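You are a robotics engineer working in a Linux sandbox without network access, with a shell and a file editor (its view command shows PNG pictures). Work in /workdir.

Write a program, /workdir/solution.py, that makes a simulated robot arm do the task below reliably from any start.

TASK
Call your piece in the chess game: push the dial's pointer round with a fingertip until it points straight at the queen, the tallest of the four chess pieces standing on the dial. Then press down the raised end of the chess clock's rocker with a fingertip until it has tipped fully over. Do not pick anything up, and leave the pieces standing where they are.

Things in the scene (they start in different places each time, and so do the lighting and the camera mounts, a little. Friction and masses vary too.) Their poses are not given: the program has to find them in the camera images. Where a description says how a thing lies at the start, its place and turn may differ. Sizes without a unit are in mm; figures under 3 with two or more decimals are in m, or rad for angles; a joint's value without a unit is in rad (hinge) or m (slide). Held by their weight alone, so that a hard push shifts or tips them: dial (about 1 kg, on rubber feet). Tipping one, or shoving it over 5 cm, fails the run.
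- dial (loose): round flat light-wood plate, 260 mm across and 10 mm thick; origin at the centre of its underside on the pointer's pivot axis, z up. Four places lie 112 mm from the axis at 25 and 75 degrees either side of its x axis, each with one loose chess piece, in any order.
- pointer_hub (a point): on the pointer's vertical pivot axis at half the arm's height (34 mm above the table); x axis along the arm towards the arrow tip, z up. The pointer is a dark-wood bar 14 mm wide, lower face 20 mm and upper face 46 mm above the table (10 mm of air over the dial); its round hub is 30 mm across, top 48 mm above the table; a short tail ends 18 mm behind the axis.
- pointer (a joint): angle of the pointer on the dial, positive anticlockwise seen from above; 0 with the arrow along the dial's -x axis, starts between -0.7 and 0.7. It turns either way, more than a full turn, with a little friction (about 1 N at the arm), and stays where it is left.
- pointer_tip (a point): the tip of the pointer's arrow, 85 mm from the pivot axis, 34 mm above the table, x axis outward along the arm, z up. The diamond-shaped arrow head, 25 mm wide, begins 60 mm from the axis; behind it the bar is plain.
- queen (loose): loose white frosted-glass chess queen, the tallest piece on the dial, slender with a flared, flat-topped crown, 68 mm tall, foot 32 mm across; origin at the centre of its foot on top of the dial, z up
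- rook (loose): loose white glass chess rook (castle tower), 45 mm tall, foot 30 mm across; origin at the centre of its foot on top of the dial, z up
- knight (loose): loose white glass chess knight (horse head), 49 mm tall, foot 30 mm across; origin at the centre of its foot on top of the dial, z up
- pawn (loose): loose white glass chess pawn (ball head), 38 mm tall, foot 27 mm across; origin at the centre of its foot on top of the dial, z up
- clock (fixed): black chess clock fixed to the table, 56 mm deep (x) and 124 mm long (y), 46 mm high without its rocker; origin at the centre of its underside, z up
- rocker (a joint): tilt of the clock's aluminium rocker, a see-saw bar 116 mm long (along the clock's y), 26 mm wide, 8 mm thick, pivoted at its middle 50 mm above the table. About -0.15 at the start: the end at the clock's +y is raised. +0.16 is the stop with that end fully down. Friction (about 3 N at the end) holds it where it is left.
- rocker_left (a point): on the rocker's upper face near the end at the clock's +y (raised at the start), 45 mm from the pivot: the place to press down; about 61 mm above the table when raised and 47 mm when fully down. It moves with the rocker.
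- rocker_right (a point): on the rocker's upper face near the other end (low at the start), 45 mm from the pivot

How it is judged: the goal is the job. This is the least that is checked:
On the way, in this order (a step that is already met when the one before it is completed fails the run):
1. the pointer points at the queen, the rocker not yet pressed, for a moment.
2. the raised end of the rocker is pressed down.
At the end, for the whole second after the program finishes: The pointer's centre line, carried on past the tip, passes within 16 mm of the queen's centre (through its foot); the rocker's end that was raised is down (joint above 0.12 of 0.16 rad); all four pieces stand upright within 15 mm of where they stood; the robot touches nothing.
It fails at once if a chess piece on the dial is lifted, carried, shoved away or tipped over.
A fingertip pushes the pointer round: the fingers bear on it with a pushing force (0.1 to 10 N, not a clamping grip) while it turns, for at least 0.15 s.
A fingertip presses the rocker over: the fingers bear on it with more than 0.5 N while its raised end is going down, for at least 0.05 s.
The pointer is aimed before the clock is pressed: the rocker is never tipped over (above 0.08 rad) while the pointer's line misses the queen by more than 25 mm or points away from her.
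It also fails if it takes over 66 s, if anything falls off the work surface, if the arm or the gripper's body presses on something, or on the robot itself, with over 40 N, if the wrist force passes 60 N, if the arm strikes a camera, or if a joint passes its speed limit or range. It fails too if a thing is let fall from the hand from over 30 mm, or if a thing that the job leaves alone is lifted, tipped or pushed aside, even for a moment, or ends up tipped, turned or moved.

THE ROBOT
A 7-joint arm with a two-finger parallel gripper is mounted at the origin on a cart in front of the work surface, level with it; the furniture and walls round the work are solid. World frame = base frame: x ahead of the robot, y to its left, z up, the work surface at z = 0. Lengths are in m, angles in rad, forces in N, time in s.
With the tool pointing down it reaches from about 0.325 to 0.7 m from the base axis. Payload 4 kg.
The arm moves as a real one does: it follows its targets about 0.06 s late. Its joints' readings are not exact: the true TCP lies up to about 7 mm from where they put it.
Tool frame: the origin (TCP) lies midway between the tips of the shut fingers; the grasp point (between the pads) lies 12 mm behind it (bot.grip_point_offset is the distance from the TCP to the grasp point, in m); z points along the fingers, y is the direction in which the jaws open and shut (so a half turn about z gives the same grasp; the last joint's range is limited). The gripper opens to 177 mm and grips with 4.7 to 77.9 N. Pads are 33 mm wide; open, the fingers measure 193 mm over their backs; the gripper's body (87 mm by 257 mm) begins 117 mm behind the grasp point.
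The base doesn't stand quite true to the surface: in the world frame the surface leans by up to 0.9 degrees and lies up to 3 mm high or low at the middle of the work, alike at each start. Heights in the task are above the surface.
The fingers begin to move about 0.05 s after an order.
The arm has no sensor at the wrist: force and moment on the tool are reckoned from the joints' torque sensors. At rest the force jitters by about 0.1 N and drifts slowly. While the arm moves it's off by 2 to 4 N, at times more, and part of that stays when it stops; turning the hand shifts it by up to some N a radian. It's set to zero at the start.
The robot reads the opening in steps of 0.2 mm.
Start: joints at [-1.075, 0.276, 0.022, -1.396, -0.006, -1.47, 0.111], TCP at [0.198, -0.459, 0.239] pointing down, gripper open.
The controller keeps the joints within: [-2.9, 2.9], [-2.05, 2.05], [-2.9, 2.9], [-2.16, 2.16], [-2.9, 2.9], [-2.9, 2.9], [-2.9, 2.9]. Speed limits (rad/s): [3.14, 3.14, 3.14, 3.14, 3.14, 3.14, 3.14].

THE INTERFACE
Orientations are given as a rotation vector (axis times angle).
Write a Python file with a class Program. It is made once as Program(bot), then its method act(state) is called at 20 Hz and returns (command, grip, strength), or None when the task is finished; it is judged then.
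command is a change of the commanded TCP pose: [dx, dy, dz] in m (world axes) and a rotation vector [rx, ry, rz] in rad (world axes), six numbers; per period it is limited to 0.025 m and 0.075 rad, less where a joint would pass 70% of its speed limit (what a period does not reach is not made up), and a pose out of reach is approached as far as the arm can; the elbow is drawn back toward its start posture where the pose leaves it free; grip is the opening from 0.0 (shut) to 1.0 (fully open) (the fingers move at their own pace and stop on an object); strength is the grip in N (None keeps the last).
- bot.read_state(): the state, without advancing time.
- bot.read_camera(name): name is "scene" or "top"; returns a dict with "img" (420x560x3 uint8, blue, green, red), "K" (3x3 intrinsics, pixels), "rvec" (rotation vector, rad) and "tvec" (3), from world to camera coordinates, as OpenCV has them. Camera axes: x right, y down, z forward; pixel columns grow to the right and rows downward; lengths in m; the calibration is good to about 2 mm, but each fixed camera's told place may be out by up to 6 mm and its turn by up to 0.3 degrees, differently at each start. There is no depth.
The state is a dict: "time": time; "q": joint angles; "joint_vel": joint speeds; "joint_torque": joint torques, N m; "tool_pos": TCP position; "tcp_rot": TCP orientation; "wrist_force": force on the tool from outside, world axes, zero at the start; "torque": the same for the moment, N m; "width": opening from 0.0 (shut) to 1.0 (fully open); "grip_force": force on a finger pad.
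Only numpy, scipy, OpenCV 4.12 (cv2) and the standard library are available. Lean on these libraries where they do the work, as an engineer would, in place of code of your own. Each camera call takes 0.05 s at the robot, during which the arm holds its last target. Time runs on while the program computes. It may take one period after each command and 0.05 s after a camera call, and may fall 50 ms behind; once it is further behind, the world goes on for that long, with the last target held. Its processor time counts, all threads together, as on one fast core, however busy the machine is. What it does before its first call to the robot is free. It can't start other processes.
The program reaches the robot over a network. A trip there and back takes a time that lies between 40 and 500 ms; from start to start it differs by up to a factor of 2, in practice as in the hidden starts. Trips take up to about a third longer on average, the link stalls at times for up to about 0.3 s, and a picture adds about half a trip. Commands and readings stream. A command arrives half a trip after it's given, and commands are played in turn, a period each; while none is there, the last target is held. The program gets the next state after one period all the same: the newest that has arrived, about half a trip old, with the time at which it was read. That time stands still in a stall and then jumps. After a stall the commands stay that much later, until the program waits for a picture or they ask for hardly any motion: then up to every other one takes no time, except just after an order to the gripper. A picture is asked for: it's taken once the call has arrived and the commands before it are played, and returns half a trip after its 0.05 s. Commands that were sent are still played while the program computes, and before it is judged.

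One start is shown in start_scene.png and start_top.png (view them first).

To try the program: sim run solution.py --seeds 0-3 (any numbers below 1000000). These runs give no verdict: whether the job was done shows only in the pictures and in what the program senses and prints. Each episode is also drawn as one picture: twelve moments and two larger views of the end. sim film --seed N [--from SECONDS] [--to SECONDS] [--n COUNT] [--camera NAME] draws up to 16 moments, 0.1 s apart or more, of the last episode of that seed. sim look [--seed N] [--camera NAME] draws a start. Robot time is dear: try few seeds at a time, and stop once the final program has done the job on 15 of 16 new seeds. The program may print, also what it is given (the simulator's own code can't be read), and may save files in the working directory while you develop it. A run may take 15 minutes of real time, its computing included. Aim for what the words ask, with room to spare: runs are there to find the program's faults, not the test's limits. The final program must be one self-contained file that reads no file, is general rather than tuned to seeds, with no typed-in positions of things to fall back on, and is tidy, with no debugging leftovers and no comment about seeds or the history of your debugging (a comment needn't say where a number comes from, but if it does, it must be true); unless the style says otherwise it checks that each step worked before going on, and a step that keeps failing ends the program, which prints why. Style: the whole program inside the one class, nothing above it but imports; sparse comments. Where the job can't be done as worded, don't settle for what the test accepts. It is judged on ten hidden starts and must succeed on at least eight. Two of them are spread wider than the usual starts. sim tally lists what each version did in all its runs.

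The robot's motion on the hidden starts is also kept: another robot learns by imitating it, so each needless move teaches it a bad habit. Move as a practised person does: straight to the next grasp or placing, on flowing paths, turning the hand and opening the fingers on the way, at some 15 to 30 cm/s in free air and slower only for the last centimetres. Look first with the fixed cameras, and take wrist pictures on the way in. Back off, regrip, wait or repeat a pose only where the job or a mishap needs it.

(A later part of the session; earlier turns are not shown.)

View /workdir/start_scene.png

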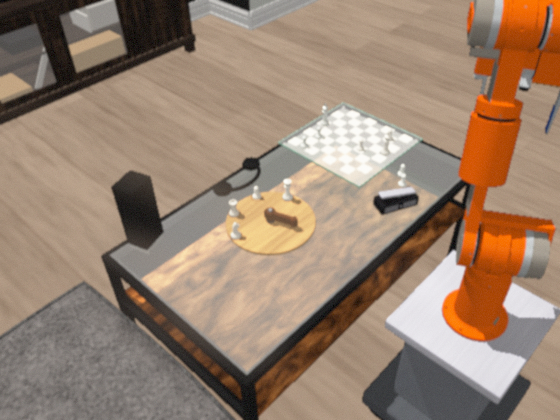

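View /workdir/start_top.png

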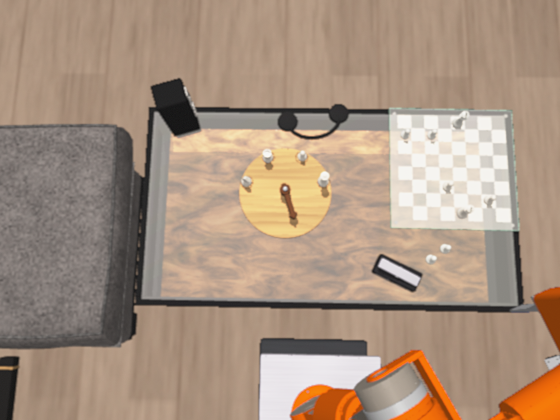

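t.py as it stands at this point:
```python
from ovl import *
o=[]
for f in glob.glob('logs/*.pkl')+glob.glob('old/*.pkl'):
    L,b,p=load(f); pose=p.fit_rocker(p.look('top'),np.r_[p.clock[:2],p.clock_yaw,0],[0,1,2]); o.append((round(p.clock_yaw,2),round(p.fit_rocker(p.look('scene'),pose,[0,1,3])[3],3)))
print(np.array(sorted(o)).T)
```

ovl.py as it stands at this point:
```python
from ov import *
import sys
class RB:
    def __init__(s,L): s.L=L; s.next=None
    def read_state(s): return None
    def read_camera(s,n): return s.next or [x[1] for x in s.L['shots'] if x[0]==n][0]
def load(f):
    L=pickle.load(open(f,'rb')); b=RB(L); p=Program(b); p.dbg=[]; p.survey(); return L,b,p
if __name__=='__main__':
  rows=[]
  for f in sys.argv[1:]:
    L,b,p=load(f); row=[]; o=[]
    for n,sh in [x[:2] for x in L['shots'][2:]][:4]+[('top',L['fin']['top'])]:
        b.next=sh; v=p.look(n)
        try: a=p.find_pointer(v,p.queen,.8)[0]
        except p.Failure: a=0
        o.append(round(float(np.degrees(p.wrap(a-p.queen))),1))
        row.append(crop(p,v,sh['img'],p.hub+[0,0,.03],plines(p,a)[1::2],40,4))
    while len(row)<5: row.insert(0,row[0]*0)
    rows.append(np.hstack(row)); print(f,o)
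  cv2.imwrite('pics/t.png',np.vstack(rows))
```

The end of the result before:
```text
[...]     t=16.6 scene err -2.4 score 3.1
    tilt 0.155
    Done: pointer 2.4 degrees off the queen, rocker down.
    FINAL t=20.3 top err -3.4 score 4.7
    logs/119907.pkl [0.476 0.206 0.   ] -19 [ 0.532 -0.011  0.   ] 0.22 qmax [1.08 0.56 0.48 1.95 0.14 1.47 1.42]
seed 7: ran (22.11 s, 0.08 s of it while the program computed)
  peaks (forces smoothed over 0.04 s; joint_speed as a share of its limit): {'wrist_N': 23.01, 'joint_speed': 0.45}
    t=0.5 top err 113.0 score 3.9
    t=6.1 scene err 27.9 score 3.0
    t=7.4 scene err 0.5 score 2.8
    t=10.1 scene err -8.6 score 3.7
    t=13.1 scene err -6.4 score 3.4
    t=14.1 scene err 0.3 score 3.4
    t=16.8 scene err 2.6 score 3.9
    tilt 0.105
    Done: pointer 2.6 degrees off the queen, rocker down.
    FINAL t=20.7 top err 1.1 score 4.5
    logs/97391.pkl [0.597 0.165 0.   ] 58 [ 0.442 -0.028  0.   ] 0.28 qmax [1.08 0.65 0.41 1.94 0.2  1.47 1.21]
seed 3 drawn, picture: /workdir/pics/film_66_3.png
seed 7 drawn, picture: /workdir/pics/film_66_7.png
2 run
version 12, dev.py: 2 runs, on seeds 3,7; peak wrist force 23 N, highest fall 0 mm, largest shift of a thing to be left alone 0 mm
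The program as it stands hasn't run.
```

```bash
cd /workdir; sim run solution.py --seeds 200-207 | grep -v -e printed -e drawn; sim tally | tail -2
```

```text
seed 200: ran (16.52 s, 0.09 s of it while the program computed)
  peaks (forces smoothed over 0.04 s; joint_speed as a share of its limit): {'wrist_N': 22.75, 'joint_speed': 0.31}
    Done: pointer 0.9 degrees off the queen, rocker down.
seed 201: ran (15.85 s, 0.09 s of it while the program computed)
  peaks (forces smoothed over 0.04 s; joint_speed as a share of its limit): {'wrist_N': 20.32, 'joint_speed': 0.42}
    Done: pointer 0.9 degrees off the queen, rocker down.
seed 202: ran (14.88 s, 0.08 s of it while the program computed)
  peaks (forces smoothed over 0.04 s; joint_speed as a share of its limit): {'wrist_N': 22.86, 'joint_speed': 0.28}
    Done: pointer 1.1 degrees off the queen, rocker down.
seed 203: ran (16.12 s, 0.08 s of it while the program computed)
  peaks (forces smoothed over 0.04 s; joint_speed as a share of its limit): {'wrist_N': 14.45, 'joint_speed': 0.48}
    Done: pointer 1.4 degrees off the queen, rocker down.
seed 204: ran (16.27 s, 0.09 s of it while the program computed)
  peaks (forces smoothed over 0.04 s; joint_speed as a share of its limit): {'wrist_N': 21.72, 'joint_speed': 0.26}
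    Done: pointer 1.1 degrees off the queen, rocker down.
seed 205: ran (15.72 s, 0.08 s of it while the program computed)
  peaks (forces smoothed over 0.04 s; joint_speed as a share of its limit): {'wrist_N': 22.58, 'joint_speed': 0.49}
    Done: pointer 0.9 degrees off the queen, rocker down.
seed 206: ran (16.52 s, 0.08 s of it while the program computed)
  peaks (forces smoothed over 0.04 s; joint_speed as a share of its limit): {'wrist_N': 21.34, 'joint_speed': 0.58}
    Done: pointer 0.9 degrees off the queen, rocker down.
seed 207: ran (17.78 s, 0.08 s of it while the program computed)
  peaks (forces smoothed over 0.04 s; joint_speed as a share of its limit): {'wrist_N': 24.52, 'joint_speed': 0.46}
    Done: pointer 0.9 degrees off the queen, rocker down.
8 run
version 12, dev.py: 2 runs, on seeds 3,7; peak wrist force 23 N, highest fall 0 mm, largest shift of a thing to be left alone 0 mm
version 13, solution.py as it stands: 8 runs, on seeds 200-207; peak wrist force 24 N, highest fall 0 mm, largest shift of a thing to be left alone 0 mm
```

```bash
cd /workdir; sim run solution.py --seeds 208-215 | grep -v -e printed -e drawn; sim tally | tail -1; cat > t.py <<'E'
import cv2,glob,numpy as np
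for name,S in (('a',range(200,208)),('b',range(208,216))):
    ims=[]
    for s in S:
        im=cv2.imread(glob.glob('pics/film_*_%d.png'%s)[0])[675:]
        ims.append(cv2.resize(np.hstack([im[110:310,170:400],im[165:365,730:1010]]),None,fx=1.8,fy=1.8,interpolation=cv2.INTER_CUBIC))
    cv2.imwrite('pics/fin_%s.png'%name,np.vstack([np.hstack(ims[i:i+2]) for i in range(0,8,2)]))
E
python3 t.py
```

View /workdir/pics/fin_a.png

View /workdir/pics/fin_b.png

```text
seed 208: ran (16.41 s, 0.08 s of it while the program computed)
  peaks (forces smoothed over 0.04 s; joint_speed as a share of its limit): {'wrist_N': 18.7, 'joint_speed': 0.52}
    Done: pointer 0.1 degrees off the queen, rocker down.
seed 209: ran (21.47 s, 0.09 s of it while the program computed)
  peaks (forces smoothed over 0.04 s; joint_speed as a share of its limit): {'wrist_N': 21.25, 'joint_speed': 0.48}
    Done: pointer 1.4 degrees off the queen, rocker down.
seed 210: ran (15.52 s, 0.08 s of it while the program computed)
  peaks (forces smoothed over 0.04 s; joint_speed as a share of its limit): {'wrist_N': 23.65, 'joint_speed': 0.45}
    Done: pointer 2.6 degrees off the queen, rocker down.
seed 211: ran (26.61 s, 0.09 s of it while the program computed)
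  peaks (forces smoothed over 0.04 s; joint_speed as a share of its limit): {'wrist_N': 25.86, 'joint_speed': 0.56}
    Giving up: the rocker does not tip fully over
seed 212: ran (14.97 s, 0.08 s of it while the program computed)
  peaks (forces smoothed over 0.04 s; joint_speed as a share of its limit): {'wrist_N': 21.82, 'joint_speed': 0.44}
    Done: pointer 1.6 degrees off the queen, rocker down.
seed 213: ran (17.13 s, 0.08 s of it while the program computed)
  peaks (forces smoothed over 0.04 s; joint_speed as a share of its limit): {'wrist_N': 18.42, 'joint_speed': 0.45}
    Done: pointer 1.9 degrees off the queen, rocker down.
seed 214: ran (15.63 s, 0.08 s of it while the program computed)
  peaks (forces smoothed over 0.04 s; joint_speed as a share of its limit): {'wrist_N': 18.92, 'joint_speed': 0.28}
    Done: pointer 1.4 degrees off the queen, rocker down.
seed 215: ran (16.45 s, 0.08 s of it while the program computed)
  peaks (forces smoothed over 0.04 s; joint_speed as a share of its limit): {'wrist_N': 26.52, 'joint_speed': 0.5}
    Done: pointer 2.6 degrees off the queen, rocker down.
8 run
version 13, solution.py as it stands: 16 runs, on seeds 200-215; peak wrist force 26 N, highest fall 0 mm, largest shift of a thing to be left alone 12 mm
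```

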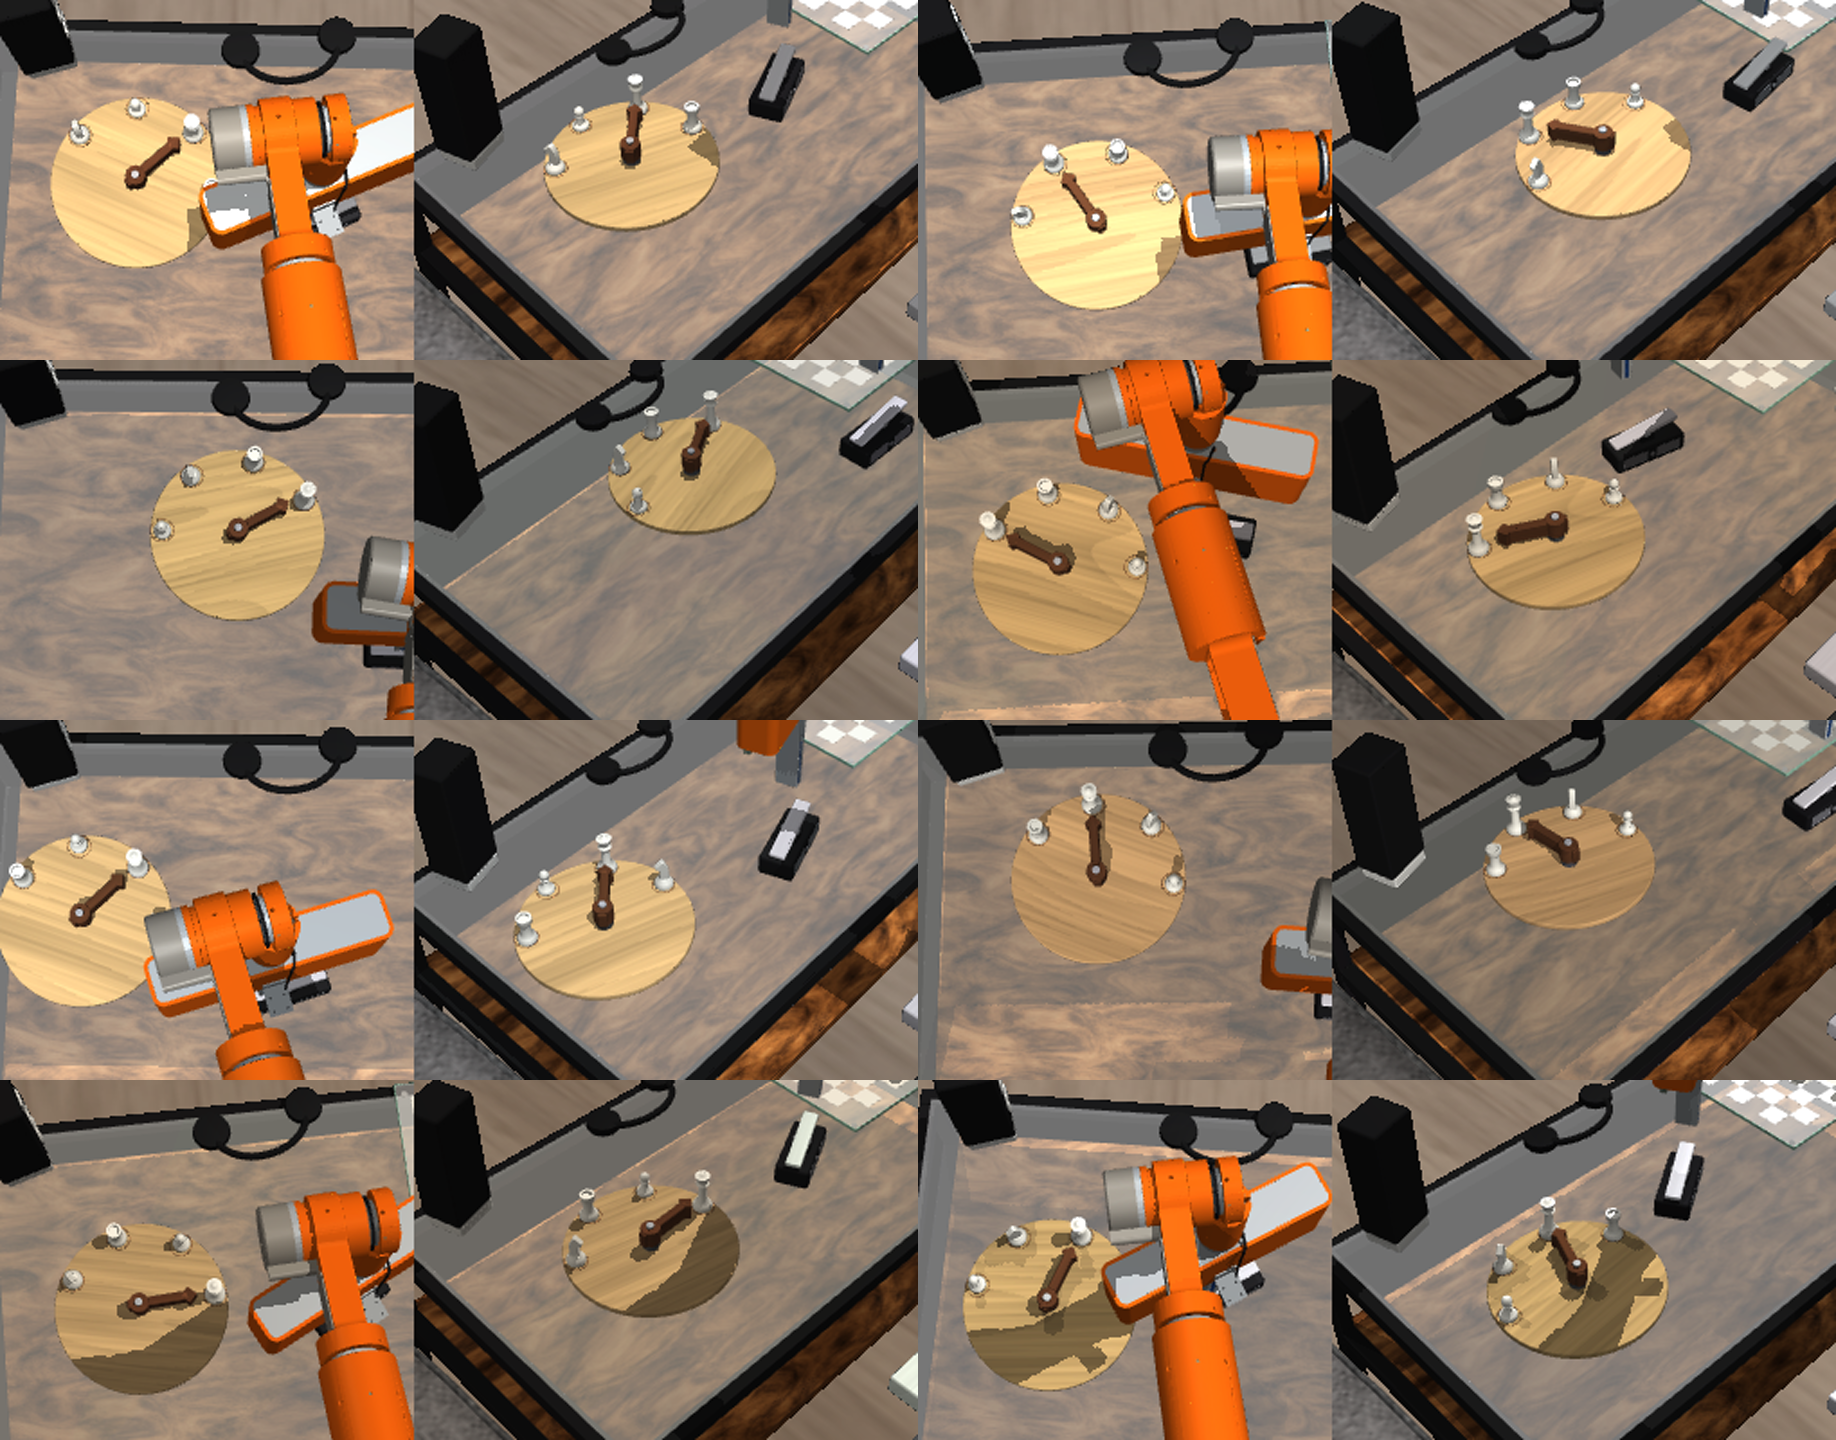

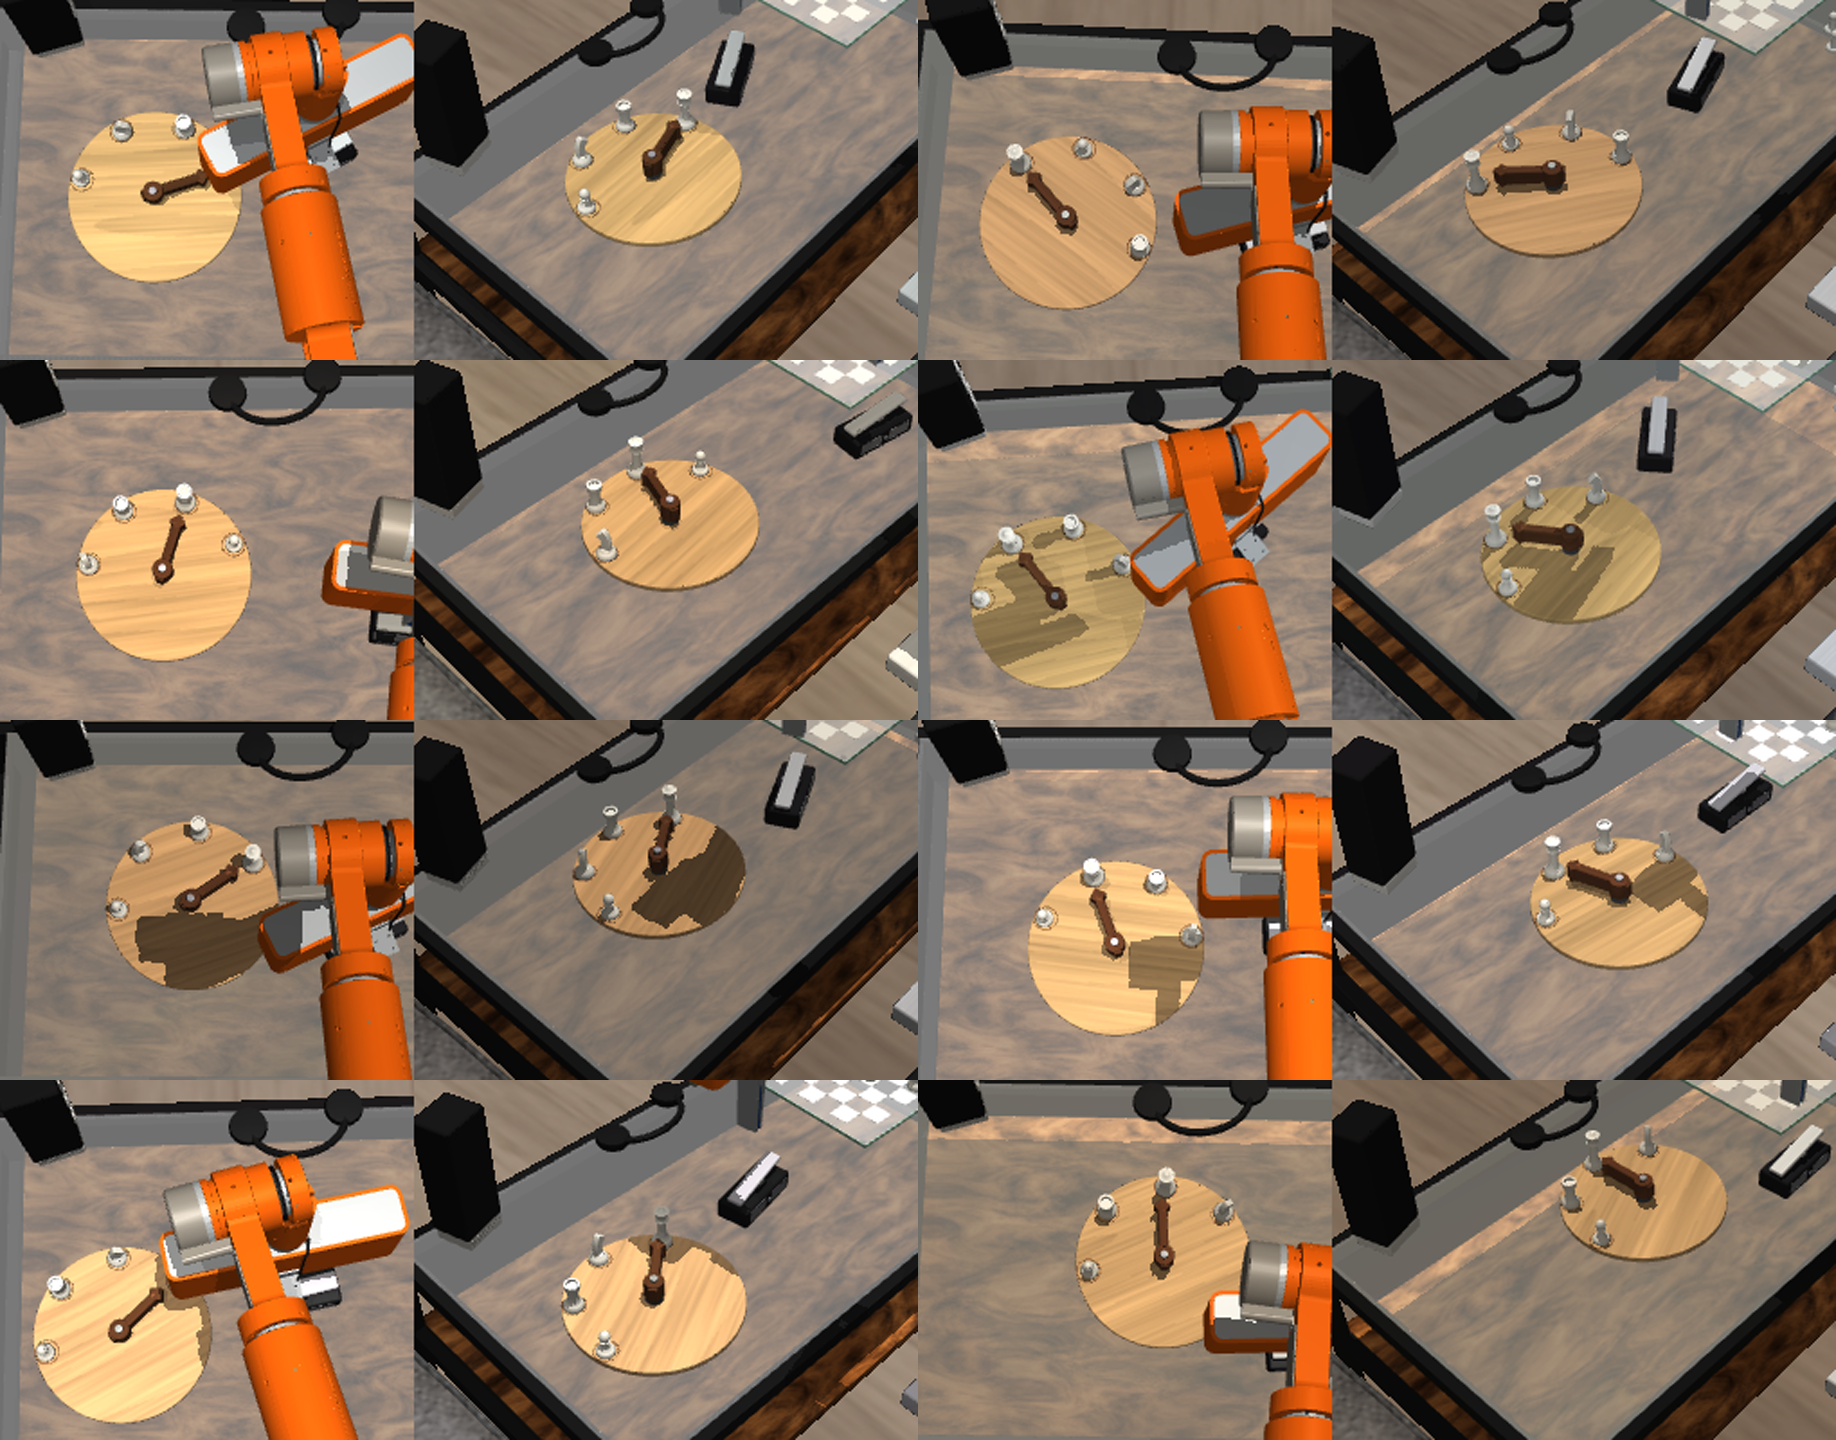

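```bash
cd /workdir; mv logs/* old; cat solution.py wrap.txt > dev.py; sim run dev.py --seeds 209,211 | grep -v printed; sim tally | tail -2; python3 ovl.py logs/*.pkl; cp pics/t.png pics/u.png; cat > t.py <<'E'
from ovl import *
ims=[]
for f in glob.glob('logs/*.pkl'):
    L,b,p=load(f); print(f,p.shift,p.rocker_in_scene,p.clock,p.clock_yaw)
    for sh in (L['shots'][1][1],L['shots'][-1][1]):
        b.next=sh; v=p.look('scene'); tl=p.rocker_tilt(v); cx,cy,yaw=p.rocker_in_scene[:3]
        ims.append(crop(p,v,sh['img'],p.clock+[0,0,.05],[(Rotation.from_euler('xz',[-t,yaw]).apply([[i*.013,j*.058,.004] for i,j in ((-1,-1),(1,-1),(1,1),(-1,1))])+[cx,cy,.05],c) for t,c in ((tl,(0,0,255)),(.16,(0,255,0)))],25,8))
cv2.imwrite('pics/t.png',np.vstack([cv2.imread('pics/u.png'),np.hstack(ims)]))
E
python3 t.py
```

View /workdir/pics/t.png

```text
seed 209: ran (20.83 s, 0.08 s of it while the program computed)
  peaks (forces smoothed over 0.04 s; joint_speed as a share of its limit): {'wrist_N': 21.98, 'joint_speed': 0.48}
    t=0.5 top err 81.7 score 4.0
    t=5.6 scene err 23.4 score 2.8
    t=6.9 scene err -6.1 score 2.7
    t=9.6 scene err -5.4 score 3.9
    t=12.5 scene err -1.7 score 3.7
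    t=15.2 scene err -2.1 score 3.8
    tilt 0.130
    Done: pointer 2.1 degrees off the queen, rocker down.
    FINAL t=19.5 top err -1.7 score 3.5
    logs/92367.pkl [0.531 0.245 0.   ] 43 [ 0.518 -0.067  0.   ] 0.32 qmax [1.08 0.62 0.48 1.98 0.22 1.47 1.49]
seed 211: ran (27.11 s, 0.08 s of it while the program computed)
  peaks (forces smoothed over 0.04 s; joint_speed as a share of its limit): {'wrist_N': 26.03, 'joint_speed': 0.56}
    t=0.4 top err 153.4 score 3.1
    t=6.5 scene err 16.4 score 2.0
    t=7.6 scene err -2.6 score 1.8
    t=10.4 scene err -2.6 score 2.7
    tilt -0.250
    tilt -0.250
    tilt -0.250
    Giving up: the rocker does not tip fully over
    FINAL t=25.7 top err 0.3 score 3.9
    logs/136318.pkl [0.5   0.246 0.   ] 36 [ 0.564 -0.008  0.   ] 0.67 qmax [1.08 0.58 0.48 1.96 0.17 1.47 1.4 ]
seed 209 drawn, picture: /workdir/pics/film_84_209.png
seed 211 drawn, picture: /workdir/pics/film_84_211.png
2 run
version 13, solution.py as it stands: 16 runs, on seeds 200-215; peak wrist force 26 N, highest fall 0 mm, largest shift of a thing to be left alone 12 mm
version 14, dev.py: 2 runs, on seeds 209,211; peak wrist force 26 N, highest fall 0 mm, largest shift of a thing to be left alone 0 mm
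logs/136318.pkl [16.7, -2.6, -2.6, -2.3, 0.4]
logs/92367.pkl [23.2, -6.1, -5.3, -1.8, -1.6]
logs/92367.pkl {'top': array([ 0.00160395, -0.00518851,  0.        ]), 'scene': array([-0.00320791,  0.01037703,  0.        ])} [ 0.51917835 -0.06782927  0.34256822 -0.15      ] [ 0.51826157 -0.06664745  0.        ] 0.3196657178891723
logs/136318.pkl {'top': array([ 0.0007492 , -0.00173011,  0.        ]), 'scene': array([-0.00149839,  0.00346021,  0.        ])} [ 0.56605767 -0.01042544  0.67493978 -0.15      ] [ 0.56404204 -0.00781757  0.        ] 0.6698194516560086
```

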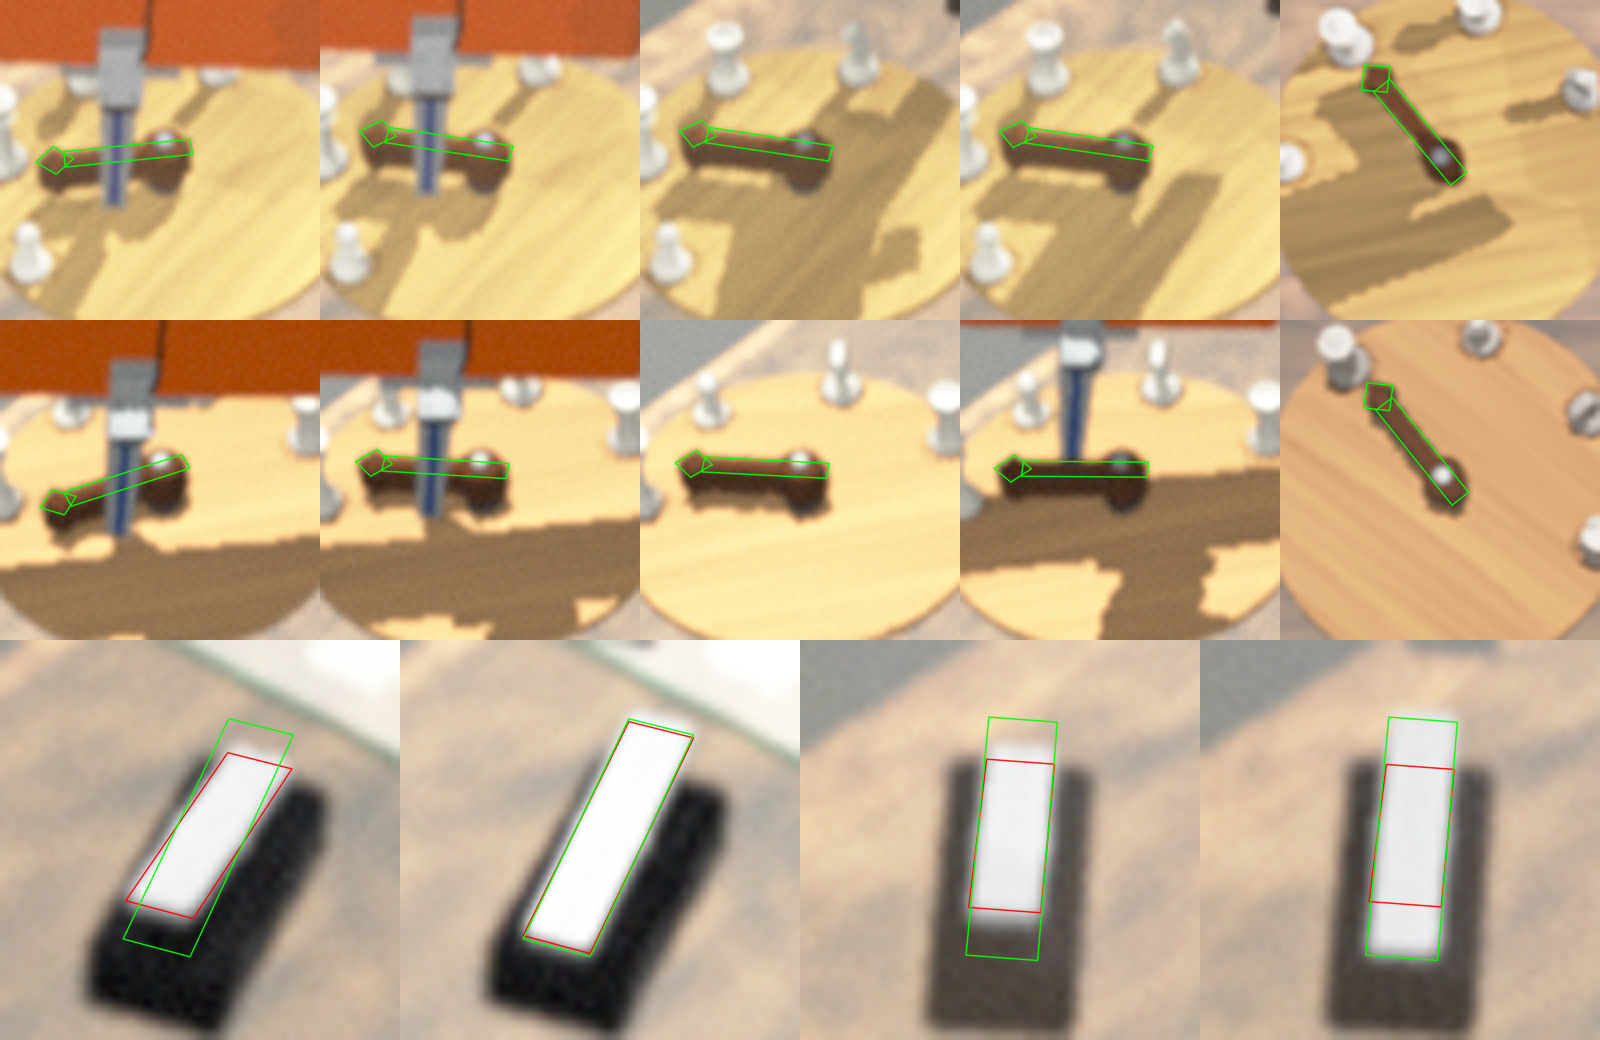

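```bash
cd /workdir; ls pics | grep _2[01]; cat > t.py <<'E'
import cv2,glob,numpy as np
ims=[]
for s in range(208,216):
    im=cv2.imread(sorted(glob.glob('pics/film_*_%d.png'%s))[0]); a=im[:225,:300]; b=im[450:675,900:]
    ims.append(cv2.resize(np.clip(cv2.absdiff(a,b).astype(int)*3,0,255).astype('u1')[70:180,50:220],None,fx=2.6,fy=2.6))
cv2.imwrite('pics/t.png',np.vstack([np.hstack(ims[i:i+4]) for i in (0,4)]))
E
python3 t.py
```

View /workdir/pics/t.png

```text
film_74_200.png
film_74_201.png
film_74_202.png
film_74_203.png
film_74_204.png
film_74_205.png
film_74_206.png
film_74_207.png
film_82_208.png
film_82_209.png
film_82_210.png
film_82_211.png
film_82_212.png
film_82_213.png
film_82_214.png
film_82_215.png
film_84_209.png
film_84_211.png
```

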